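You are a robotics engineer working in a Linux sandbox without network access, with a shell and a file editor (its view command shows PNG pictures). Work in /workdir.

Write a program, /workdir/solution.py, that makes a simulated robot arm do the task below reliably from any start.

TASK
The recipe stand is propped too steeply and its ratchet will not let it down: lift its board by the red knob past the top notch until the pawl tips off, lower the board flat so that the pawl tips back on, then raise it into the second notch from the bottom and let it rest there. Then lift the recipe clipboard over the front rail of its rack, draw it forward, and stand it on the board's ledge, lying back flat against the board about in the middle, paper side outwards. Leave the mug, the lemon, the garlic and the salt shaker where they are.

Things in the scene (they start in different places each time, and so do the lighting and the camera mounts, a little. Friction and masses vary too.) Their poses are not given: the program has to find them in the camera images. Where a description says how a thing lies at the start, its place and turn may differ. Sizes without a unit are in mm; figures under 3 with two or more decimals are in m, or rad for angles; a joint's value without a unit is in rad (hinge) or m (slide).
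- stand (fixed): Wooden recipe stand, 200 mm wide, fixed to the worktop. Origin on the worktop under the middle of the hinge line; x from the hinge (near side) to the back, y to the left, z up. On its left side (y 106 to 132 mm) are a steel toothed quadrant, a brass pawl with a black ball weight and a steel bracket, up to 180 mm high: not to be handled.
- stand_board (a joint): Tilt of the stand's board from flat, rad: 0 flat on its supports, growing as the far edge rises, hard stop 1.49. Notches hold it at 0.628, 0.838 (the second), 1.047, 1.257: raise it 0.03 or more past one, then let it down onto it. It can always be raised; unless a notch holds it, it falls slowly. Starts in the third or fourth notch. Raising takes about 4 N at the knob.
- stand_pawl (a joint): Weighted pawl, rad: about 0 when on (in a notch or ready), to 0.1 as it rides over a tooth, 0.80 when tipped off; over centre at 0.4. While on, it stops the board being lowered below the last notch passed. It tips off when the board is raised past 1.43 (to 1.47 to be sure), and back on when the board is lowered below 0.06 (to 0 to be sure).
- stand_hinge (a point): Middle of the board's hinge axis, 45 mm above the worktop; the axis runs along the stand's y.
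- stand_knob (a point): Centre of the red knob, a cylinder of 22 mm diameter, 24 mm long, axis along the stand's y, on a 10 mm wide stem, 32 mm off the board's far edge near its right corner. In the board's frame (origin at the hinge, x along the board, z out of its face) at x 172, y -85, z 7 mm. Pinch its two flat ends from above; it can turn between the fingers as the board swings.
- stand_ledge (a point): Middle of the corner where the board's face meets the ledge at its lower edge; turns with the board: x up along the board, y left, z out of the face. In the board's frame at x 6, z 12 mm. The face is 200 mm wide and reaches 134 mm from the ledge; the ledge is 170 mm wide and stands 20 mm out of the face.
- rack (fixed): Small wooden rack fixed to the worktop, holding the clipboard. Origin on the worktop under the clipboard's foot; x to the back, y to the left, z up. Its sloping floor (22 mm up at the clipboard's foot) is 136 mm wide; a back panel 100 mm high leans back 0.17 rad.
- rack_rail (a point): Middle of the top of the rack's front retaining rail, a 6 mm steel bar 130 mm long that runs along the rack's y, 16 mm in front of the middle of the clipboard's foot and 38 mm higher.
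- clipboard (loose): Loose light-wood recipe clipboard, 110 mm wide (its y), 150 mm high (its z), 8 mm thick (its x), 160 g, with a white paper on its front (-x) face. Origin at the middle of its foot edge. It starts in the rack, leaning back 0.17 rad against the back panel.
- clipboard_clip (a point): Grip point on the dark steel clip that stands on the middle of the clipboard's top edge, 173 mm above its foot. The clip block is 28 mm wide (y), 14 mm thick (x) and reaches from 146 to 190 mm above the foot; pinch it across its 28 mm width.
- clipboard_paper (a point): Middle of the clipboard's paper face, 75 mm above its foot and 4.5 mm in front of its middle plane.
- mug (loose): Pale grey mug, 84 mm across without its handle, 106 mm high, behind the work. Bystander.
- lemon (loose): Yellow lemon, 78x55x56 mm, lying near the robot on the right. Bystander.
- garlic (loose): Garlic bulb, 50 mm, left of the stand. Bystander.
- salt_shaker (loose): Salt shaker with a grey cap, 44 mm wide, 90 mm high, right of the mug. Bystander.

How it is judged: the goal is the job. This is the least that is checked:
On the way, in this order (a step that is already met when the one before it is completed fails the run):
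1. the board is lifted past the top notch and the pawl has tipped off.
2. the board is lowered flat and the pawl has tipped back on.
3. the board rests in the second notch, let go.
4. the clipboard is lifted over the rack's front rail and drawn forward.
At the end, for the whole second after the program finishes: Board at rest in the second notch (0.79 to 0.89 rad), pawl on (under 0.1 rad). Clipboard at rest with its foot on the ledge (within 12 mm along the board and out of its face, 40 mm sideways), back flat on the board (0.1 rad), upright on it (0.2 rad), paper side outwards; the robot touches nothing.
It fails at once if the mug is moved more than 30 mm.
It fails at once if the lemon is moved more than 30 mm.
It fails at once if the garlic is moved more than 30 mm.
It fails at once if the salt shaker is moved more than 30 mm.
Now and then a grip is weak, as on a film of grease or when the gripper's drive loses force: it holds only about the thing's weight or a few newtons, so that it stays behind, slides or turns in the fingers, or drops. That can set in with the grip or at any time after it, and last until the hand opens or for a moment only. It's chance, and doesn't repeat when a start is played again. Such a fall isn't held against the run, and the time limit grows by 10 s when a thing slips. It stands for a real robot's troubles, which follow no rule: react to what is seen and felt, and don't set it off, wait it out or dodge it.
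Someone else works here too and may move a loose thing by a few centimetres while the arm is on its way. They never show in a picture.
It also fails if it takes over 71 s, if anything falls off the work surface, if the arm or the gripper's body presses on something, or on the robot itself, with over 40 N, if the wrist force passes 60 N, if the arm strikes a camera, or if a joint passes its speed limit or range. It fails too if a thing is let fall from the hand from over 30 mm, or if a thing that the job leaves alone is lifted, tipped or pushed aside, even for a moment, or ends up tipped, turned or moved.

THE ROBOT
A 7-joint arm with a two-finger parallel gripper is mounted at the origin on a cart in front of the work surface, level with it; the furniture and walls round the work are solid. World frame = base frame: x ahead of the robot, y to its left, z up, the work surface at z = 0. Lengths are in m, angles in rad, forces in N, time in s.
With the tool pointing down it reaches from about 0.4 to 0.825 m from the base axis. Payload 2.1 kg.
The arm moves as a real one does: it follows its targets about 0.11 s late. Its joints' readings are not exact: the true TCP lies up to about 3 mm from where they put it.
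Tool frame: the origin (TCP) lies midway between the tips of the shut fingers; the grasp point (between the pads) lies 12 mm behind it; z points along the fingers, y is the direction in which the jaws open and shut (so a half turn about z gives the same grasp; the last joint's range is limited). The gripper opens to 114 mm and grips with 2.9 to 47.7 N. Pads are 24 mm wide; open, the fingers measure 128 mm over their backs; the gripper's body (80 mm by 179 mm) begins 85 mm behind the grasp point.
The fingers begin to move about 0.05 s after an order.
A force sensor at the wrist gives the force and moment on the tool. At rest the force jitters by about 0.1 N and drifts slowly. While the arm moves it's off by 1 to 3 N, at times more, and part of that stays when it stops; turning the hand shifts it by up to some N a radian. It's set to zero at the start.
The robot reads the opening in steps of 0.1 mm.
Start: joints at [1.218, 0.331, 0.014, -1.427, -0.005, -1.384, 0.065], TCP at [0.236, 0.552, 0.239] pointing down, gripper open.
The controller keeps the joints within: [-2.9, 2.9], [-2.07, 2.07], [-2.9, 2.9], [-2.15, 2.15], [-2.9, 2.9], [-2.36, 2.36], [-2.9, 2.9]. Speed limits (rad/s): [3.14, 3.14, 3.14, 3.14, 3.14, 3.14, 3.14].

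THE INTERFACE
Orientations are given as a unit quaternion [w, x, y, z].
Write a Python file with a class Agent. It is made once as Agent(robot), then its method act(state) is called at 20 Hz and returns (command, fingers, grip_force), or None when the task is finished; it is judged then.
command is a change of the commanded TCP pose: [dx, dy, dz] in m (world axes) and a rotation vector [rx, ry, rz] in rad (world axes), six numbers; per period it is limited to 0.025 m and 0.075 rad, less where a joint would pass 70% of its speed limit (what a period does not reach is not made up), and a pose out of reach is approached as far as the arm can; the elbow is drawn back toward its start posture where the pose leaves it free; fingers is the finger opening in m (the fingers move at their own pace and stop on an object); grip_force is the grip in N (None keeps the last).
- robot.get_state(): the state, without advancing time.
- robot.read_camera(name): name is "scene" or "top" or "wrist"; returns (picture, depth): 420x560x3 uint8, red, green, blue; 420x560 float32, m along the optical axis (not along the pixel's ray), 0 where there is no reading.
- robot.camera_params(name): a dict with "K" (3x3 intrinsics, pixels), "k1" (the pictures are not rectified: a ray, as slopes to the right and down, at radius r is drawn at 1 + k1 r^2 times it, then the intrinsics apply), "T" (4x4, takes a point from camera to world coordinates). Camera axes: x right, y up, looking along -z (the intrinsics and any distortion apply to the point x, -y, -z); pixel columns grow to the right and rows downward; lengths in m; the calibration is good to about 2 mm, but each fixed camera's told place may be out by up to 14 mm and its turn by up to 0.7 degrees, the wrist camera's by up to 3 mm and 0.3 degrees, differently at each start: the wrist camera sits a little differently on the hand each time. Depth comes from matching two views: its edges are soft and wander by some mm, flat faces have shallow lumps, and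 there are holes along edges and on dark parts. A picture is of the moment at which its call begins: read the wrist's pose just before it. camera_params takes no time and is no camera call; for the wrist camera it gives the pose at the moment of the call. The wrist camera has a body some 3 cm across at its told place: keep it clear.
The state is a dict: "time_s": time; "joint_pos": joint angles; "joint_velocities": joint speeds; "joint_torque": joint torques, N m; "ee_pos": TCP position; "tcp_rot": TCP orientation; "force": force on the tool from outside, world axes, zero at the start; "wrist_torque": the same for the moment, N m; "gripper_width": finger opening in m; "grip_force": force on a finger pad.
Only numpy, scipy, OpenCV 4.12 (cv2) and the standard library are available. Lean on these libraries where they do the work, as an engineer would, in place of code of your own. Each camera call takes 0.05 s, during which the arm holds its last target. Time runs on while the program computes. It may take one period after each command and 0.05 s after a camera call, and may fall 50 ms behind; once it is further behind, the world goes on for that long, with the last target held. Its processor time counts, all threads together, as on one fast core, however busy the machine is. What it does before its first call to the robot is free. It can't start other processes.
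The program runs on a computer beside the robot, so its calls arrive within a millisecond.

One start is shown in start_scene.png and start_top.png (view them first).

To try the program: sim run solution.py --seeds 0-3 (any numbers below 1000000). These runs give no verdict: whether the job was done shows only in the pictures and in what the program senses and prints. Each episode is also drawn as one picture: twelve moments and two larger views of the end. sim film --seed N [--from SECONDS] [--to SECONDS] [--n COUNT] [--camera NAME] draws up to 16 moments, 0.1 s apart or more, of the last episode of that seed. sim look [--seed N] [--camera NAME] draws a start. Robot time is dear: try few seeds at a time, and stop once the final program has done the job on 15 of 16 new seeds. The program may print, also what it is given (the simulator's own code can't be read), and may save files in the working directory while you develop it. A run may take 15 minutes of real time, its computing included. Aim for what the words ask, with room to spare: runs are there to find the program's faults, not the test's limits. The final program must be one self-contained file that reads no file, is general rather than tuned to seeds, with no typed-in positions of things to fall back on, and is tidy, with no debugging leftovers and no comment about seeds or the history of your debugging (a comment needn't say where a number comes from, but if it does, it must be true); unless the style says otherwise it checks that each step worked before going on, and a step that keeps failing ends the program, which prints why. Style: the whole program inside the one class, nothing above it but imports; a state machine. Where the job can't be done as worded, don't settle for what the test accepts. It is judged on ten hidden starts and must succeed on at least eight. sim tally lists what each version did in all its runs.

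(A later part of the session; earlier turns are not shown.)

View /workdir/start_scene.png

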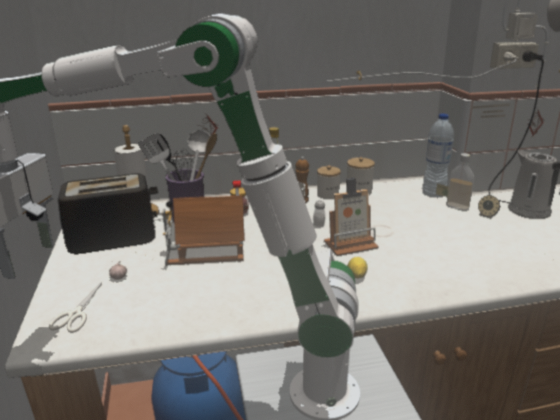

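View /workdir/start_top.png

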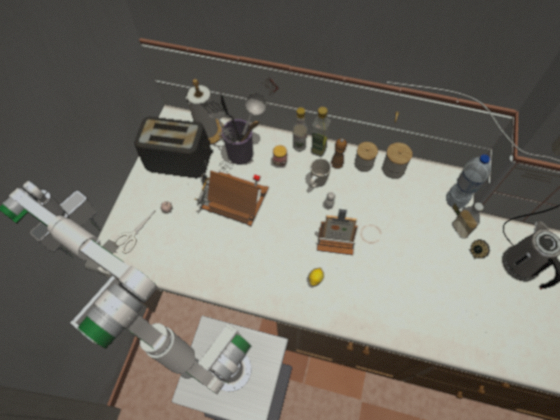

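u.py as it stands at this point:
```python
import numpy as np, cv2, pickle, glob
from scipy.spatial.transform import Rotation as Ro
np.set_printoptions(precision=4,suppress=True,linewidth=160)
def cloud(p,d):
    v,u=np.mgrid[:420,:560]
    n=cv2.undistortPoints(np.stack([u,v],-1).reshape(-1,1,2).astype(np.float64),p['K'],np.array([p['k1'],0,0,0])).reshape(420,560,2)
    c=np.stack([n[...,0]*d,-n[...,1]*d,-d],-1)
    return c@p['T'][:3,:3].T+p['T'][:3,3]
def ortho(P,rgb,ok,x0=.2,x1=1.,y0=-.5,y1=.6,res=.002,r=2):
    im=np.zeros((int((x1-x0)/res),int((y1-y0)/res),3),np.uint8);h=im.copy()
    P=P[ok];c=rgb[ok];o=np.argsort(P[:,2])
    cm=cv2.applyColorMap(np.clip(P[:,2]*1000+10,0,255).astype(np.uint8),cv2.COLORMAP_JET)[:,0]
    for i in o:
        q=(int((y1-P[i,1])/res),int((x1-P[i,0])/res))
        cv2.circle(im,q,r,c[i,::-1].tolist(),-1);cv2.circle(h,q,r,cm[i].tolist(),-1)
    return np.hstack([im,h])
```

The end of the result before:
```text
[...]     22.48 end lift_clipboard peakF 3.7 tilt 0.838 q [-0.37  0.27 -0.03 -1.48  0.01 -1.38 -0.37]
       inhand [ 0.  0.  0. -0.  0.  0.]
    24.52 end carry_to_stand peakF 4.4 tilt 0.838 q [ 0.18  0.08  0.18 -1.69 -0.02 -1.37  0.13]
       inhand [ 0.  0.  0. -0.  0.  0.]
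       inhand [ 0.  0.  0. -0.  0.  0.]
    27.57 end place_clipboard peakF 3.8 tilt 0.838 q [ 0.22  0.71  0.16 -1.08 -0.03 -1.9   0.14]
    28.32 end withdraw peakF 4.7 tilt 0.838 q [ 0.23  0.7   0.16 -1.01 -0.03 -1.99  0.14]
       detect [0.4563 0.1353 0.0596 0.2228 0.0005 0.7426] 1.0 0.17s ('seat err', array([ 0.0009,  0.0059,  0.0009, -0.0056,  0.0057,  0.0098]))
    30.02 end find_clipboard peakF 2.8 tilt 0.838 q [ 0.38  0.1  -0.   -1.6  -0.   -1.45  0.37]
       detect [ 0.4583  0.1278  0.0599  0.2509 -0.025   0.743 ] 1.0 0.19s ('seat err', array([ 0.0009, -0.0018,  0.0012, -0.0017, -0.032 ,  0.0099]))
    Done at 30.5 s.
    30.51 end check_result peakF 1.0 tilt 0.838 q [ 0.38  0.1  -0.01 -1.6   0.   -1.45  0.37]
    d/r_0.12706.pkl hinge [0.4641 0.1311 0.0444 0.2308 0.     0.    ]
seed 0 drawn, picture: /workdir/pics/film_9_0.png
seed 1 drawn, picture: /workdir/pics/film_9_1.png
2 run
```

View /workdir/pics/film_9_1.png

```bash
cd /workdir; cat > show.py <<'E'
from u import *
import sys
log,ims=pickle.load(open(sys.argv[1],'rb'));M=[]
a=int(sys.argv[2]) if len(sys.argv)>2 else 1
for k,i in list(enumerate(ims))[a:a+20]:
    im=np.clip(i['im'][...,::-1]*1.5,0,255).astype(np.uint8).copy();im[i['d']==0]//=np.array([1,2,1],np.uint8)
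    cv2.putText(im,'%d %s %.1f'%(k,i['state'],i['st']['time_s']),(5,410),0,.8,(0,255,255),2);M.append(cv2.resize(im,None,fx=.8,fy=.8))
while len(M)%4:M.append(M[0]*0)
cv2.imwrite('a.png',np.vstack([np.hstack(M[i:i+4]) for i in range(0,len(M),4)]))
E
cat > tr.py <<'E'
from u import *
import sys
log,ims=pickle.load(open(sys.argv[1],'rb'))
for st,n,T,o,q in log[::int(sys.argv[4])]:
    if float(sys.argv[2])<st['time_s']<float(sys.argv[3]):print('%.2f'%st['time_s'],n[:10],st['ee_pos'],np.round((T[:3,3]-st['ee_pos'])*1e3,1),np.round(st['force'],1),np.round(st['wrist_torque'],2),'%.4f %.1f'%(st['gripper_width'],st['grip_force']))
E
python3 show.py d/r_0.12706.pkl; python3 tr.py d/r_0.11694.pkl 5 15 2; python3 tr.py d/r_0.11694.pkl 21 30 2
```

View /workdir/a.png

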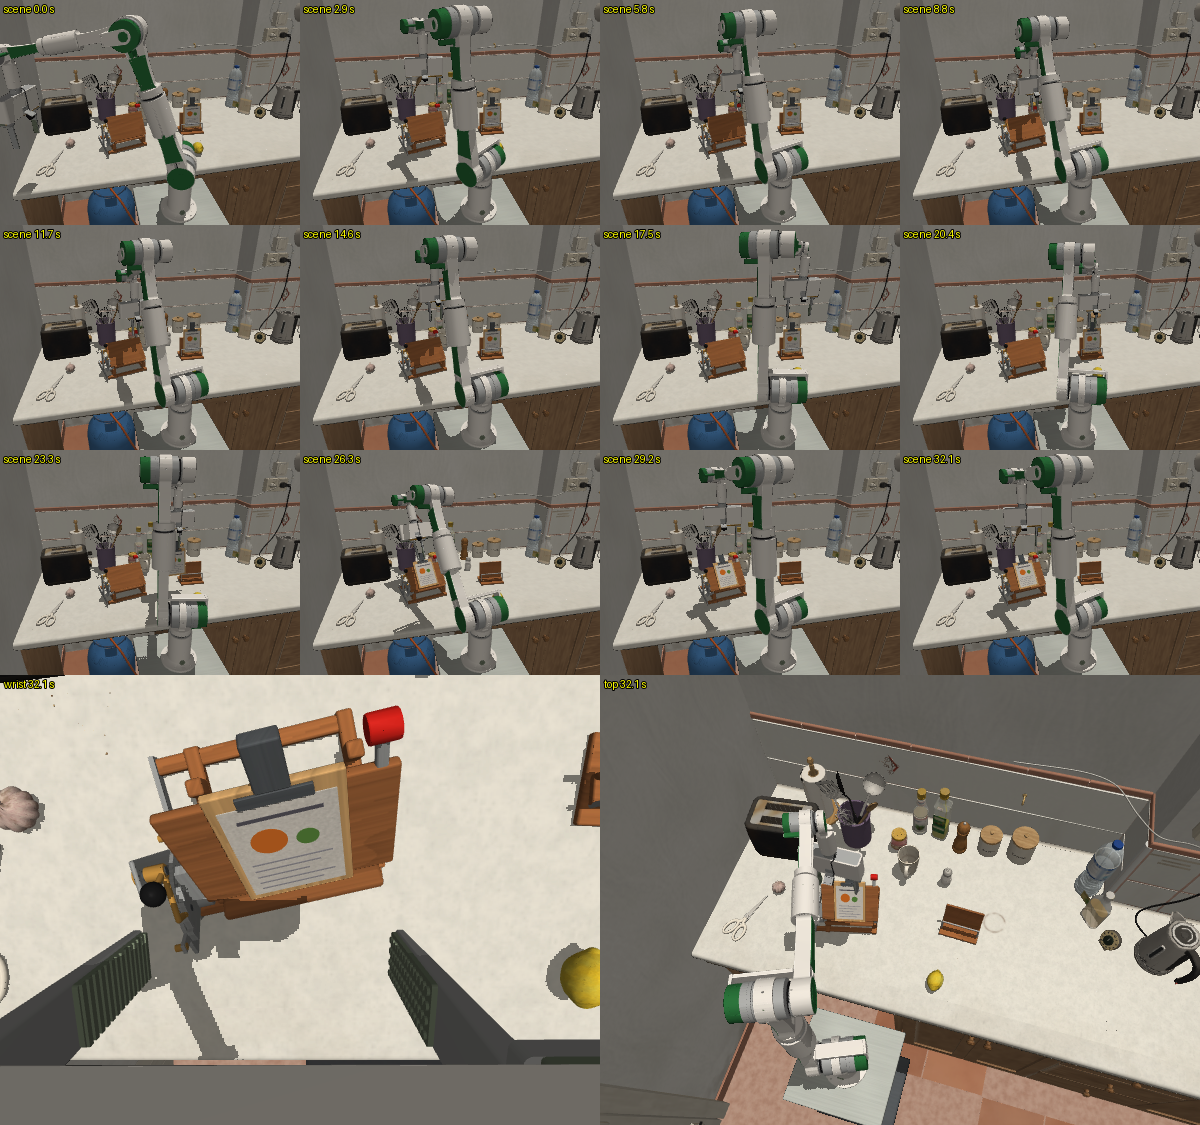

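```text
5.10 grasp_knob [ 0.5063 -0.0767  0.2401] [1.2 1.6 0.4] [ 0.3 -1.1 -0.6] [-0.05 -0.02  0.  ] 0.0560 0.0
5.20 grasp_knob [ 0.5057 -0.0786  0.24  ] [1.9 3.5 0.6] [ 0.8 -2.1 -0.4] [-0.09 -0.03 -0.02] 0.0560 0.0
5.30 grasp_knob [ 0.5056 -0.078   0.2399] [ 0.  -0.3 -1.3] [ 1.2 -1.2 -0.2] [-0.06 -0.04 -0.02] 0.0560 0.0
5.40 grasp_knob [ 0.5056 -0.0775  0.2377] [ 0.4 -0.1 -8.9] [ 0.5 -0.7 -0.5] [-0.05 -0.02 -0.02] 0.0560 0.0
5.50 grasp_knob [ 0.5061 -0.0765  0.2297] [  0.6   0.1 -15.9] [ 0.  -1.9  0.7] [-0.06 -0.02 -0.01] 0.0560 0.0
5.60 grasp_knob [ 0.5065 -0.0754  0.2155] [  0.8  -0.1 -14.8] [ 0.6 -0.8  0.5] [-0.04 -0.03 -0.02] 0.0560 0.0
5.70 grasp_knob [ 0.5068 -0.0742  0.2028] [ 0.7 -0.9 -7.3] [ 1.  -1.6 -0.1] [-0.05 -0.03 -0.03] 0.0560 0.0
5.80 grasp_knob [ 0.507  -0.0735  0.1969] [ 0.5 -1.6 -1.4] [ 1.1 -1.1 -0.4] [-0.04 -0.03 -0.01] 0.0560 0.0
5.90 grasp_knob [ 0.5075 -0.0733  0.1959] [ 0.  -1.7 -0.4] [ 1.  -1.4  0.2] [-0.06 -0.04 -0.01] 0.0560 0.0
6.00 grasp_knob [ 0.5076 -0.0734  0.1955] [-0.1 -0.8  0.2] [ 1.3 -0.9  0.1] [-0.07 -0.04 -0.03] 0.0560 0.0
6.10 grasp_knob [ 0.5076 -0.0739  0.195 ] [-0.1 -1.2  0.5] [ 1.  -0.6 -0.1] [-0.04 -0.05 -0.02] 0.0560 0.0
6.20 grasp_knob [ 0.5075 -0.0747  0.1946] [-0.  -0.4  0.9] [ 1.  -1.1  0. ] [-0.05 -0.02 -0.01] 0.0560 0.0
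6.30 grasp_knob [ 0.5074 -0.0751  0.1942] [0.1 0.  1.3] [ 0.8 -1.3 -0.2] [-0.05 -0.03 -0.01] 0.0560 0.0
6.40 grasp_knob [ 0.5074 -0.0751  0.194 ] [0.  0.  0.2] [ 1.1 -1.1 -0.3] [-0.06 -0.04 -0.02] 0.0531 0.0
6.50 grasp_knob [ 0.5074 -0.0752  0.1943] [ 0.   0.1 -0.1] [ 0.8 -1.  -0.1] [-0.07 -0.03 -0.01] 0.0414 0.0
6.60 grasp_knob [ 0.5074 -0.0752  0.1946] [ 0.   0.1 -0.5] [ 0.9 -1.2 -0.1] [-0.04 -0.04 -0.02] 0.0281 0.0
6.70 grasp_knob [ 0.5073 -0.0754  0.1947] [ 0.1  0.3 -0.6] [ 1.1 -0.8 -0.6] [-0.08 -0.04 -0.01] 0.0239 8.0
6.80 grasp_knob [ 0.5073 -0.0753  0.1948] [ 0.2  0.3 -0.6] [ 1.  -0.9 -1. ] [-0.1  -0.05 -0.  ] 0.0239 8.0
6.90 grasp_knob [ 0.5072 -0.0753  0.1948] [ 0.2  0.3 -0.6] [ 0.8 -1.1 -1.3] [-0.12 -0.08 -0.01] 0.0239 25.0
7.00 grasp_knob [ 0.5072 -0.0753  0.1948] [ 0.2  0.3 -0.6] [ 0.9 -0.8 -1.8] [-0.14 -0.05 -0.01] 0.0239 25.0
7.15 tip_pawl_o [ 0.5071 -0.0753  0.1948] [-1.6  0.7 -0.1] [ 1.2 -0.8 -2.1] [-0.14 -0.12 -0.01] 0.0239 25.0
7.25 tip_pawl_o [ 0.5056 -0.0749  0.1953] [-5.6  1.6  0.8] [ 2.5 -1.3 -4.6] [-0.26 -0.52 -0.05] 0.0239 25.0
7.35 tip_pawl_o [ 0.5005 -0.0736  0.1967] [-8.3  2.2  1.1] [ 3.2 -1.  -3.5] [-0.1  -0.54 -0.05] 0.0239 25.0
7.45 tip_pawl_o [ 0.4925 -0.0717  0.1984] [-8.8  2.3  0.7] [ 2.1 -0.6 -4.5] [-0.21 -0.5  -0.08] 0.0239 25.0
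7.55 tip_pawl_o [ 0.4853 -0.0699  0.1998] [-8.5  2.1  0.1] [ 6.7 -1.6 -7.1] [-0.29 -0.98 -0.08] 0.0239 25.0
7.65 tip_pawl_o [ 0.4771 -0.0678  0.2008] [-4.2  1.1 -0.8] [ 1.7 -1.8 -4.9] [-0.23 -0.5  -0.09] 0.0238 25.0
7.75 tip_pawl_o [ 0.4731 -0.0669  0.2012] [-0.8  0.2 -1.2] [ 1.8 -1.1 -4.5] [-0.2  -0.47 -0.09] 0.0238 25.0
7.85 tip_pawl_o [ 0.4722 -0.0667  0.2013] [ 0.1 -0.  -1.2] [ 2.5 -1.3 -4.1] [-0.19 -0.53 -0.09] 0.0238 25.0
7.95 tip_pawl_o [ 0.4722 -0.0667  0.2013] [ 0.1  0.  -1.2] [ 2.3 -1.2 -3.6] [-0.2  -0.49 -0.09] 0.0238 25.0
8.10 lower_flat [ 0.4724 -0.0667  0.2012] [ 0.9 -0.2 -1.3] [ 2.3 -0.9 -2.9] [-0.18 -0.45 -0.1 ] 0.0238 25.0
8.20 lower_flat [ 0.4725 -0.0667  0.2012] [ 3.5 -0.8 -1.5] [ 2.1 -0.8 -2.3] [-0.13 -0.42 -0.08] 0.0238 25.0
8.30 lower_flat [ 0.4739 -0.0671  0.2011] [ 6.7 -1.5 -1.9] [ 1.2 -1.1  0.3] [-0.01 -0.   -0.09] 0.0238 25.0
8.40 lower_flat [ 0.4763 -0.0677  0.2009] [10.5 -2.4 -2.5] [-1.1 -1.2  3.1] [ 0.1   0.55 -0.14] 0.0238 25.0
8.50 lower_flat [ 0.484  -0.0696  0.1999] [10.6 -2.4 -3.1] [-0.7 -0.6  2.6] [ 0.05  0.5  -0.12] 0.0239 25.0
8.60 lower_flat [ 0.4931 -0.0719  0.1984] [10.7 -2.3 -3.7] [-0.2 -1.7  2.2] [-0.01  0.47 -0.1 ] 0.0239 25.0
8.70 lower_flat [ 0.5032 -0.0744  0.1961] [11.  -2.3 -4.6] [-0.4 -1.8  3.5] [ 0.01  0.42 -0.1 ] 0.0239 25.0
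8.80 lower_flat [ 0.514  -0.0771  0.1928] [11.3 -2.3 -5.7] [ 0.6 -0.7  2.8] [-0.01  0.38 -0.1 ] 0.0239 25.0
8.90 lower_flat [ 0.5256 -0.0799  0.1884] [11.6 -2.3 -6.9] [ 0.4 -2.   3. ] [-0.03  0.31 -0.1 ] 0.0239 25.0
9.00 lower_flat [ 0.5377 -0.0829  0.1827] [11.6 -2.2 -8.3] [ 0.5 -2.1  4.3] [-0.03  0.24 -0.07] 0.0239 25.0
9.10 lower_flat [ 0.5499 -0.0859  0.1757] [11.4 -2.  -9.6] [ 0.5 -1.6  3.4] [-0.03  0.15 -0.09] 0.0239 25.0
9.20 lower_flat [ 0.5619 -0.0889  0.1673] [ 10.9  -1.8 -10.9] [ 1.8 -2.2  3. ] [-0.06  0.07 -0.08] 0.0239 25.0
9.30 lower_flat [ 0.5737 -0.0918  0.1574] [  9.7  -1.4 -11.8] [ 1.4 -1.7  2.2] [-0.06  0.06 -0.07] 0.0239 25.0
9.40 lower_flat [ 0.5849 -0.0946  0.1463] [  8.3  -1.  -12.5] [ 0.3 -2.1  3.6] [-0.16  0.09 -0.09] 0.0239 25.0
9.50 lower_flat [ 0.5944 -0.0969  0.1347] [  7.3  -0.7 -13.3] [ 1.5 -2.1  2.8] [-0.21 -0.03 -0.07] 0.0239 25.0
9.60 lower_flat [ 0.6027 -0.099   0.1226] [  6.1  -0.3 -13.8] [ 4.  -3.3  4. ] [-0.26 -0.14 -0.07] 0.0238 25.0
9.70 lower_flat [ 0.6097 -0.1007  0.1101] [  5.   -0.  -13.7] [ 3.3 -2.2  1.9] [-0.25 -0.21 -0.1 ] 0.0238 25.0
9.80 lower_flat [ 0.6154 -0.1021  0.0976] [  3.9   0.3 -13.3] [ 3.3 -2.3  2.3] [-0.27 -0.31 -0.13] 0.0238 25.0
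9.90 lower_flat [ 0.6197 -0.1032  0.0856] [  2.9   0.6 -12.5] [ 2.6 -2.1  1.2] [-0.28 -0.34 -0.1 ] 0.0238 25.0
10.00 lower_flat [ 0.6229 -0.1039  0.0747] [  2.1   0.8 -11.8] [ 2.1 -1.8  0.3] [-0.32 -0.07 -0.09] 0.0238 25.0
10.10 lower_flat [ 0.6253 -0.1045  0.0649] [  1.2   1.  -10.8] [ 2.1 -2.9  0.8] [-0.36  0.09 -0.1 ] 0.0238 25.0
10.20 lower_flat [ 0.627  -0.1048  0.0561] [ 0.4  1.1 -9.3] [ 0.9 -2.5  2.1] [-0.4   0.11 -0.08] 0.0238 25.0
10.30 lower_flat [ 0.6279 -0.105   0.0497] [ 0.   1.1 -8.5] [ 1.5 -3.4  5.2] [-0.38  0.1  -0.08] 0.0238 25.0
10.40 lower_flat [ 0.6285 -0.1052  0.0434] [-0.4  1.3 -6. ] [ 1.  -2.7  0.7] [-0.43  0.09 -0.08] 0.0238 25.0
10.50 lower_flat [ 0.6288 -0.1053  0.0386] [-0.6  1.3 -3. ] [ 3.1 -4.   0.6] [-0.59 -0.25 -0.08] 0.0238 25.0
10.60 lower_flat [ 0.6289 -0.1053  0.0367] [-0.6  1.4 -1.4] [ 3.6 -4.3  0.3] [-0.63 -0.32 -0.08] 0.0238 25.0
10.70 lower_flat [ 0.6289 -0.1053  0.0365] [-0.6  1.4 -1.1] [ 3.9 -4.2  0.6] [-0.63 -0.32 -0.04] 0.0238 25.0
10.80 lower_flat [ 0.6289 -0.1053  0.0363] [-0.6  1.4 -1. ] [ 3.7 -4.4  0.5] [-0.63 -0.38 -0.07] 0.0238 25.0
10.95 set_notch [ 0.6289 -0.1053  0.0361] [-0.7  1.4  0.5] [ 4.2 -4.3  0.4] [-0.66 -0.46 -0.06] 0.0238 25.0
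11.05 set_notch [ 0.6288 -0.1053  0.0362] [-0.8  1.4  4.4] [ 6.2 -4.8 -0.1] [-0.74 -0.87 -0.06] 0.0238 25.0
11.15 set_notch [ 0.6288 -0.1053  0.0383] [-1.3  1.5  8.7] [ 7.  -5.3 -2.8] [-0.92 -1.51 -0.07] 0.0238 25.0
11.25 set_notch [ 0.6279 -0.1051  0.0438] [-1.5  1.6 11.9] [ 7.4 -5.  -2.8] [-0.95 -1.58 -0.06] 0.0238 25.0
11.35 set_notch [ 0.6263 -0.1047  0.052 ] [-1.8  1.7 14.1] [ 6.3 -5.2 -2.6] [-0.92 -1.46 -0.07] 0.0238 25.0
11.45 set_notch [ 0.6239 -0.1041  0.0622] [-2.4  1.8 15.8] [ 6.4 -5.5 -3.8] [-0.88 -1.36 -0.06] 0.0238 25.0
11.55 set_notch [ 0.6205 -0.1033  0.0738] [-3.3  2.  16.9] [ 5.5 -4.7 -2.6] [-0.84 -1.23 -0.04] 0.0238 25.0
11.65 set_notch [ 0.6158 -0.1021  0.0864] [-4.2  2.2 17.3] [ 5.2 -4.5 -1.2] [-0.74 -0.98 -0.06] 0.0238 25.0
11.75 set_notch [ 0.6098 -0.1006  0.1003] [-5.   2.3 16.1] [ 2.5 -5.1 -2.7] [-0.65 -0.5  -0.04] 0.0238 25.0
11.85 set_notch [ 0.6027 -0.0989  0.1139] [-5.5  2.4 14.3] [ 0.6 -4.3 -2.9] [-0.59 -0.25 -0.03] 0.0238 25.0
11.95 set_notch [ 0.5948 -0.097   0.1265] [-5.8  2.4 12.2] [ 1.8 -3.9 -4.7] [-0.54 -0.06 -0.06] 0.0238 25.0
12.05 set_notch [ 0.5865 -0.0949  0.1379] [-5.5  2.2  9.9] [ 0.  -2.7 -5.4] [-0.51 -0.04 -0.04] 0.0238 25.0
12.15 set_notch [ 0.578  -0.0928  0.1477] [-4.6  2.   7.4] [ 0.7 -3.5 -5.2] [-0.53  0.04 -0.04] 0.0238 25.0
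12.25 set_notch [ 0.5709 -0.091   0.155 ] [-3.9  1.7  5.7] [-1.1 -2.2 -5.5] [-0.56  0.19 -0.03] 0.0238 25.0
12.35 set_notch [ 0.5649 -0.0895  0.1606] [-2.9  1.4  4. ] [-1.  -2.7 -6.3] [-0.55  0.27 -0.04] 0.0238 25.0
12.45 set_notch [ 0.5603 -0.0884  0.1645] [-1.5  1.   2.3] [-2.5 -3.2 -6.2] [-0.59  0.34 -0.06] 0.0238 25.0
12.55 set_notch [ 0.5575 -0.0877  0.1668] [0.2 0.6 0.7] [-2.  -3.  -6.6] [-0.61  0.37 -0.06] 0.0238 25.0
12.65 set_notch [ 0.5565 -0.0874  0.1676] [ 1.2  0.4 -0.1] [-2.  -3.3 -7.2] [-0.61  0.42 -0.06] 0.0238 25.0
12.75 set_notch [ 0.5564 -0.0874  0.1677] [ 1.3  0.3 -0.2] [-2.2 -3.4 -7.6] [-0.61  0.41 -0.04] 0.0238 25.0
12.90 set_notch [ 0.5563 -0.0874  0.1678] [ 1.2  0.4 -0.3] [-2.3 -3.  -7.9] [-0.57  0.47 -0.05] 0.0238 25.0
13.00 set_notch [ 0.5562 -0.0874  0.1679] [0.3 0.5 0.1] [-2.4 -3.3 -8.4] [-0.55  0.52 -0.04] 0.0238 25.0
13.10 set_notch [ 0.5555 -0.0872  0.1684] [-0.2  0.7  0.1] [-2.4 -2.6 -8.6] [-0.51  0.53 -0.07] 0.0238 25.0
13.20 set_notch [ 0.5547 -0.087   0.1691] [ 0.1  0.6 -0.4] [-2.8 -2.9 -8.5] [-0.52  0.56 -0.05] 0.0238 25.0
13.30 set_notch [ 0.5543 -0.0869  0.1694] [ 0.5  0.5 -0.7] [-3.  -3.4 -9.3] [-0.55  0.59 -0.06] 0.0238 25.0
13.40 set_notch [ 0.5542 -0.0869  0.1694] [ 0.5  0.5 -0.8] [-3.3 -3.6 -9. ] [-0.59  0.64 -0.07] 0.0238 25.0
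13.55 set_notch [ 0.5543 -0.0869  0.1694] [ 0.8  0.4 -1.1] [-3.6 -3.8 -9. ] [-0.64  0.71 -0.07] 0.0238 25.0
13.65 set_notch [ 0.5543 -0.0869  0.1694] [ 2.9 -0.1 -3. ] [-4.1 -4.  -9.4] [-0.66  0.8  -0.07] 0.0238 25.0
13.75 set_notch [ 0.5554 -0.0872  0.1685] [ 5.2 -0.7 -5.1] [-3.1 -4.  -5.3] [-0.61  0.76 -0.09] 0.0238 25.0
13.85 set_notch [ 0.5579 -0.0878  0.1667] [ 5.7 -0.8 -5.8] [-3.8 -3.8 -2.7] [-0.56  1.07 -0.09] 0.0238 25.0
13.95 set_notch [ 0.5609 -0.0885  0.1646] [ 3.9 -0.4 -4.8] [-4.1 -4.2 -2.8] [-0.62  1.05 -0.07] 0.0238 25.0
14.05 set_notch [ 0.5625 -0.0889  0.1634] [ 2.2  0.  -3.6] [-3.5 -3.8 -3. ] [-0.63  1.04 -0.07] 0.0238 25.0
14.15 set_notch [ 0.5631 -0.0891  0.1629] [ 1.6  0.2 -3.1] [-3.4 -3.7 -2.8] [-0.64  1.04 -0.08] 0.0238 25.0
14.30 check_boar [ 0.5634 -0.0891  0.1627] [ 1.4  0.2 -2.9] [-3.2 -4.  -2.6] [-0.65  1.04 -0.07] 0.0238 25.0
14.40 check_boar [ 0.5681 -0.0862  0.1643] [-3.4 -2.7 -4.5] [ 0.4 -3.2 -0.3] [-0.29  0.19 -0.03] 0.0322 0.7
14.50 check_boar [ 0.5697 -0.0802  0.1638] [-4.9 -8.7 -4. ] [1.3 0.5 0.5] [ 0.06 -0.06 -0.  ] 0.0450 0.0
14.60 check_boar [ 0.5691 -0.0808  0.1631] [-4.4 -8.1 -3.2] [ 0.9 -1.2 -0.1] [-0.09 -0.02 -0.01] 0.0544 0.0
14.70 check_boar [ 0.5681 -0.0835  0.1627] [-3.4 -5.4  3.8] [ 1.1 -1.  -0.6] [-0.07 -0.04 -0.02] 0.0558 0.0
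14.80 check_boar [ 0.5659 -0.0857  0.1666] [-1.2 -3.2 18.2] [ 0.8 -1.2 -0.7] [-0.04 -0.04 -0.02] 0.0560 0.0
14.90 check_boar [ 0.5654 -0.0879  0.1835] [-0.7 -1.  26.4] [-0.2 -2.2 -1.5] [-0.08 -0.04 -0.02] 0.0560 0.0
21.01 grasp_clip [ 0.5915 -0.3348  0.216 ] [ -0.8   0.4 -11.2] [ 0.2 -0.4 -0.1] [-0.01 -0.04 -0.01] 0.0721 0.0
21.11 grasp_clip [ 0.5911 -0.3346  0.205 ] [ -0.4   0.1 -10.7] [ 2.2 -0.5  0.7] [-0.03 -0.03  0.  ] 0.0595 0.0
21.21 grasp_clip [ 0.5908 -0.3346  0.1944] [-0.2 -0.2 -8.9] [ 1.3 -1.3  0.8] [-0.01 -0.03 -0.  ] 0.0565 0.0
21.31 grasp_clip [ 0.5906 -0.3346  0.1855] [ 0.  -0.2 -6. ] [ 0.2 -0.4 -0.6] [-0.02 -0.03 -0.  ] 0.0560 0.0
21.41 grasp_clip [ 0.5904 -0.3348  0.1796] [ 0.3 -0.  -2.2] [1.  0.2 0. ] [-0.02 -0.03 -0.04] 0.0560 0.0
21.51 grasp_clip [ 0.5901 -0.3352  0.1775] [ 0.5  0.4 -0.1] [ 0.7 -0.3 -0.6] [-0.01 -0.03  0.  ] 0.0560 0.0
21.61 grasp_clip [ 0.5902 -0.3355  0.1773] [0.4 0.6 0.1] [ 0.9 -0.5 -0.4] [-0.02 -0.05 -0.01] 0.0560 0.0
21.71 grasp_clip [ 0.5903 -0.3353  0.1771] [0.3 0.5 0.3] [ 0.9 -0.6 -0.4] [-0.04 -0.03 -0.02] 0.0477 0.0
21.81 grasp_clip [ 0.5904 -0.3352  0.177 ] [0.3 0.3 0.4] [ 1.  -0.4 -0.3] [-0.   -0.04 -0.01] 0.0348 0.0
21.91 grasp_clip [ 0.5903 -0.3365  0.1771] [0.3 1.6 0.4] [ 1.8 -1.4  1.8] [-0.09 -0.17  0.01] 0.0279 8.0
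22.01 grasp_clip [ 0.5903 -0.3364  0.1771] [0.3 1.5 0.4] [ 1.3 -1.   1.1] [-0.18 -0.11 -0.02] 0.0279 8.0
22.11 grasp_clip [ 0.5905 -0.3363  0.1771] [0.1 1.4 0.4] [ 1.2 -1.6  1.5] [-0.21 -0.09  0.01] 0.0277 45.0
22.21 grasp_clip [ 0.5905 -0.3362  0.1771] [0.1 1.4 0.4] [ 1.2 -1.8  1.8] [-0.26 -0.09  0.01] 0.0277 45.0
22.31 lift_clipb [ 0.5905 -0.3362  0.1771] [0.5 1.4 3. ] [ 1.5 -1.9  2.1] [-0.3  -0.18 -0.01] 0.0277 45.0
22.41 lift_clipb [ 0.5889 -0.3346  0.1772] [ 2.9 -0.  10.4] [ 0.5 -2.4 -1.9] [-0.32 -0.08 -0.01] 0.0277 45.0
22.51 lift_clipb [ 0.5871 -0.3298  0.1818] [ 6.2 -4.6 17.1] [-0.5  0.6 -2.4] [ 0.16  0.11 -0.03] 0.0277 45.0
22.61 lift_clipb [ 0.5935 -0.3312  0.1948] [ 1.4 -3.  17.4] [-0.1 -1.5 -2.2] [-0.14  0.08 -0.03] 0.0277 45.0
22.71 lift_clipb [ 0.5955 -0.3321  0.21  ] [ 1.1 -1.8 15.5] [ 1.4 -0.7 -1.6] [-0.05 -0.06 -0.02] 0.0277 45.0
22.81 lift_clipb [ 0.5969 -0.333   0.2243] [ 1.  -0.7 12.4] [ 0.5 -0.5 -2.3] [-0.01 -0.04 -0.02] 0.0277 45.0
22.91 lift_clipb [ 0.5981 -0.3333  0.236 ] [ 0.7 -0.2  8.3] [ 0.5 -0.5 -0.5] [-0.03 -0.04  0.  ] 0.0277 45.0
23.01 lift_clipb [ 0.5988 -0.3336  0.2436] [0.3 0.1 3.4] [ 0.  -0.3 -1.4] [-0.04 -0.04  0.  ] 0.0277 45.0
23.11 lift_clipb [ 0.599  -0.3336  0.2464] [0.2 0.2 0.6] [ 0.7 -0.9 -1.6] [-0.04 -0.05 -0.01] 0.0277 45.0
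23.21 lift_clipb [ 0.5988 -0.3336  0.2466] [0.4 0.1 0.4] [ 0.7 -0.7 -2.1] [-0.03 -0.04 -0.02] 0.0277 45.0
23.36 lift_clipb [ 0.5987 -0.3336  0.2468] [-5.5 -0.4 -0.3] [ 1.  -0.4 -2.6] [-0.01 -0.07 -0.01] 0.0277 45.0
23.46 lift_clipb [ 0.5944 -0.3336  0.2481] [-16.8  -1.8  -1.5] [ 1.8 -0.8 -1.3] [ 0.   -0.17 -0.  ] 0.0277 45.0
23.56 lift_clipb [ 0.5799 -0.334   0.248 ] [-23.3  -3.2  -1.3] [ 2.9 -0.2 -2.2] [-0.   -0.14 -0.  ] 0.0277 45.0
23.66 lift_clipb [ 0.5593 -0.3366  0.2487] [-23.7  -2.5  -1.8] [-0.2 -1.  -2.9] [-0.04 -0.06 -0.  ] 0.0277 45.0
23.76 lift_clipb [ 0.5378 -0.3391  0.2494] [-17.7  -1.3  -2.5] [ 0.5  0.2 -1.2] [-0.04 -0.05  0.  ] 0.0277 45.0
23.86 lift_clipb [ 0.5191 -0.3421  0.2498] [-4.6  1.1 -2.9] [ 0.1 -0.3 -1.8] [-0.05  0.15 -0.  ] 0.0277 45.0
23.96 lift_clipb [ 0.5122 -0.345   0.2497] [ 2.3  4.  -2.7] [ 0.6 -1.1 -2. ] [-0.09  0.08 -0.01] 0.0277 45.0
24.06 lift_clipb [ 0.5137 -0.3423  0.2483] [ 0.8  1.3 -1.4] [-0.1 -0.9 -2.6] [-0.09  0.03 -0.  ] 0.0279 15.2
24.21 carry_to_s [ 0.5174 -0.3404  0.2473] [-6.1  3.4  1.3] [ 1.7 -1.7 -1.3] [-0.18 -0.12 -0.01] 0.0277 45.0
24.31 carry_to_s [ 0.511  -0.3371  0.2467] [-6.9 15.6  2.5] [ 1.7 -2.1 -1.9] [-0.07 -0.1  -0.01] 0.0277 45.0
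24.41 carry_to_s [ 0.5039 -0.3222  0.2476] [-10.7  24.2   2.8] [ 0.8 -2.1 -1.8] [-0.16 -0.05 -0.  ] 0.0277 45.0
24.51 carry_to_s [ 0.4949 -0.2972  0.2489] [-15.   28.1   2.8] [ 0.6 -2.7 -1.3] [-0.04 -0.1   0.  ] 0.0277 45.0
24.61 carry_to_s [ 0.4819 -0.2688  0.2507] [-16.2  30.4   2.4] [ 2.4 -1.6 -0.7] [-0.06 -0.06 -0.  ] 0.0277 45.0
24.71 carry_to_s [ 0.4682 -0.238   0.2526] [-15.8  28.4   1.9] [-0.7 -1.6 -2.1] [-0.06 -0.03 -0.01] 0.0277 45.0
24.81 carry_to_s [ 0.4545 -0.2076  0.2542] [-13.   21.6   1.3] [-0.5  0.8 -2.1] [ 0.13 -0.11 -0.01] 0.0277 45.0
24.91 carry_to_s [ 0.4419 -0.1849  0.2554] [-7.5 14.3  0.9] [ 0.3  0.3 -2.4] [-0.02 -0.03 -0.01] 0.0277 45.0
25.01 carry_to_s [ 0.4347 -0.1695  0.2563] [-2.9  4.2  0.2] [-0.1 -1.5 -2.1] [ 0.06  0.02 -0.02] 0.0277 45.0
25.11 carry_to_s [ 0.4324 -0.1639  0.2565] [-0.6 -1.3  0.1] [ 0.7 -0.8 -2.3] [-0.01 -0.02 -0.03] 0.0277 45.0
25.21 carry_to_s [ 0.4328 -0.1627  0.256 ] [-0.9 -2.5  0.6] [ 1.1 -0.9 -2.1] [-0.01 -0.04 -0.02] 0.0277 45.0
25.36 carry_to_s [ 0.4327 -0.1634  0.256 ] [2.  6.1 0.1] [ 0.7 -1.1 -2. ] [-0.07 -0.03 -0.  ] 0.0277 45.0
25.46 carry_to_s [ 0.4328 -0.1631  0.2559] [ 7.4 21.2  0.7] [ 0.1 -2.5 -2.1] [-0.21 -0.   -0.01] 0.0277 45.0
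25.56 carry_to_s [ 0.4382 -0.1491  0.2558] [10.3 30.8  1.6] [ 1.2 -2.5 -2.8] [-0.29  0.02 -0.03] 0.0277 45.0
25.66 carry_to_s [ 0.448  -0.1234  0.2557] [10.7 34.1  2.6] [-0.2 -0.1 -2.7] [ 0.   -0.06 -0.01] 0.0277 45.0
25.76 carry_to_s [ 0.4577 -0.095   0.256 ] [11.9 36.5  3.2] [ 0.6 -0.6 -0. ] [-0.1  -0.04 -0.02] 0.0277 45.0
25.86 carry_to_s [ 0.4675 -0.064   0.2572] [12.3 34.5  3. ] [ 1.6 -1.4 -1.6] [-0.04 -0.02 -0.01] 0.0277 45.0
25.96 carry_to_s [ 0.4778 -0.0329  0.2581] [10.4 27.   2.8] [ 1.  -1.4 -0.6] [-0.07 -0.05 -0.01] 0.0277 45.0
26.06 carry_to_s [ 0.4881 -0.0064  0.2589] [ 5.5 15.9  2.5] [ 0.9 -1.2 -1.3] [ 0.02 -0.19 -0.01] 0.0277 45.0
26.16 carry_to_s [0.4928 0.0087 0.2593] [2.7 6.2 2.2] [ 2.3 -1.3 -3.3] [ 0.06 -0.09 -0.01] 0.0277 45.0
26.26 carry_to_s [0.4947 0.0143 0.2599] [0.8 0.5 1.6] [ 0.9 -1.2 -2. ] [-0.08 -0.04  0.01] 0.0277 45.0
26.36 carry_to_s [0.4952 0.0148 0.2604] [0.3 0.1 1.2] [ 0.8 -1.5 -2.1] [-0.04 -0.04 -0.01] 0.0277 45.0
26.51 place_clip [0.4955 0.0135 0.2603] [ 1.   1.  -4.8] [ 0.8 -1.1 -1.5] [-0.06 -0.04 -0.01] 0.0277 45.0
26.61 place_clip [0.4962 0.0129 0.257 ] [  3.2   0.9 -13.1] [-0.7 -0.8 -0.1] [-0.08  0.17 -0.01] 0.0277 45.0
26.71 place_clip [0.5028 0.0128 0.2464] [ -0.4   0.4 -14.1] [ 1.2 -0.9 -2.1] [-0.03 -0.15 -0.01] 0.0277 45.0
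26.81 place_clip [0.5033 0.012  0.2344] [ 0.4  0.9 -7. ] [ 0.  -1.5 -3. ] [-0.06 -0.04 -0.02] 0.0277 45.0
26.91 place_clip [0.5025 0.0111 0.229 ] [ 1.2  1.8 -1.6] [ 0.4 -0.2 -2.3] [ 0.03  0.01 -0.01] 0.0277 45.0
27.01 place_clip [0.5027 0.0106 0.2284] [ 1.   2.3 -1. ] [-0.  -1.   0.4] [ 0.03  0.32 -0.01] 0.0277 45.0
27.16 place_clip [0.5027 0.0109 0.2278] [ 1.9 -0.7 -0.4] [-0.4 -1.6  1.9] [-0.08  0.45 -0.05] 0.0277 45.0
27.26 place_clip [0.504  0.0117 0.2257] [ 6.2 -2.6 -1.2] [-0.3 -1.2  0.1] [-0.19  0.48 -0.04] 0.0277 45.0
27.36 place_clip [0.5095 0.0113 0.2234] [ 9.2 -4.  -3.4] [-1.5 -0.9  1.4] [-0.2   0.66 -0.06] 0.0277 45.0
27.46 place_clip [0.518  0.0095 0.2196] [11.7 -4.5 -5.2] [-1.5 -0.4  3.6] [ 0.06  0.82 -0.06] 0.0277 45.0
27.56 place_clip [0.5296 0.0069 0.2146] [12.2 -4.4 -6.5] [ 0.1 -1.   4.1] [ 0.01  0.71 -0.04] 0.0277 45.0
27.66 place_clip [0.5424 0.0039 0.2092] [11.4 -3.9 -7.4] [ 0.6 -0.7  6.1] [-0.03  0.68 -0.04] 0.0277 45.0
27.76 place_clip [0.5546 0.0007 0.2027] [10.2 -2.9 -6.5] [ 0.5 -0.3  5.6] [ 0.08  0.6  -0.01] 0.0277 45.0
27.86 place_clip [ 0.5649 -0.0019  0.196 ] [ 8.5 -2.1 -4.4] [ 0.1 -1.4  2.8] [ 0.11  0.56 -0.04] 0.0277 45.0
27.96 place_clip [ 0.5729 -0.0037  0.1902] [ 6.1 -1.4 -1.4] [ 0.3 -1.2  0.6] [ 0.05  0.5  -0.02] 0.0277 45.0
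28.06 place_clip [ 0.578  -0.0049  0.1863] [ 2.9 -0.6  1.5] [-0.2 -1.2  0.7] [ 0.02  0.44 -0.03] 0.0277 45.0
28.16 place_clip [ 0.5798 -0.0053  0.1849] [ 1.  -0.3  2.9] [-1.9 -0.6 -2.4] [-0.05  0.39  0.  ] 0.0277 45.0
28.26 place_clip [ 0.5808 -0.005   0.1859] [ 0.1 -0.5  1.9] [-2.6 -0.8 -2.1] [-0.11  0.36  0.01] 0.0277 45.0
28.41 place_clip [ 0.5815 -0.0047  0.1867] [-0.4 -0.5 -1.6] [-2.1 -1.2 -1.5] [-0.18  0.43  0.05] 0.0277 45.0
28.51 place_clip [ 0.5818 -0.0047  0.1869] [ 0.  -0.9 -3.3] [-2.3 -1.2 -1.4] [-0.17  0.51  0.04] 0.0277 45.0
28.61 place_clip [ 0.5827 -0.0049  0.1861] [-0.3 -1.  -3.8] [-1.2 -1.2 -0.2] [-0.13  0.62  0.03] 0.0277 45.0
28.71 place_clip [ 0.5839 -0.0052  0.1851] [-1.5 -0.7 -3. ] [-0.3 -0.6  1.3] [-0.08  0.57  0.02] 0.0277 45.0
28.81 place_clip [ 0.5842 -0.0054  0.1845] [-2.2 -0.4 -2.9] [-0.5 -0.7  1.2] [-0.02  0.59 -0.02] 0.0277 45.0
28.91 place_clip [ 0.5846 -0.0054  0.1842] [-3.4 -0.2 -3.5] [-1.3 -1.1  0.7] [-0.12  0.66  0.06] 0.0277 45.0
29.01 place_clip [ 0.5843 -0.005   0.1826] [-4.1 -0.3 -3.2] [-0.2 -1.   1.6] [-0.07  0.62  0.01] 0.0277 45.0
29.11 place_clip [ 0.5844 -0.0049  0.18  ] [-5.5 -0.2 -1.9] [ 3.3 -1.7  5.7] [-0.08  0.43 -0.  ] 0.0277 45.0
29.21 withdraw [ 0.5846 -0.0051  0.1798] [-0.2  0.2  0.1] [ 1.9 -1.1  3.8] [-0.07  0.42 -0.02] 0.0277 45.0
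29.31 withdraw [ 0.5872 -0.0048  0.1789] [-2.8 -0.1  1.1] [-0.  -1.7  0.1] [-0.16 -0.29  0.02] 0.0361 0.0
29.41 withdraw [ 0.5868 -0.0048  0.1797] [-2.4 -0.1  0.3] [ 0.5 -1.6 -0.3] [-0.13 -0.3   0.01] 0.0489 0.0
29.51 withdraw [ 0.5864 -0.0047  0.1803] [-2.  -0.2  1.2] [ 0.5 -0.8 -1. ] [-0.12 -0.31  0.  ] 0.0551 0.0
29.61 withdraw [ 0.586  -0.0045  0.1827] [-1.6 -0.4  9.8] [ 0.2 -0.1 -2.1] [-0.14 -0.35 -0.02] 0.0559 0.0
29.71 withdraw [ 0.5856 -0.0048  0.1916] [-1.2 -0.1 17.7] [ 0.8 -0.9 -2.7] [-0.13 -0.35  0.02] 0.0560 0.0
29.81 withdraw [ 0.586  -0.0052  0.2082] [-1.6  0.3 15.9] [ 0.5  0.2 -0.5] [-0.12 -0.3  -0.  ] 0.0560 0.0
29.91 withdraw [ 0.5863 -0.0052  0.223 ] [-1.9  0.3  7. ] [ 1.5 -0.8 -1.3] [-0.13 -0.28  0.02] 0.0560 0.0
```

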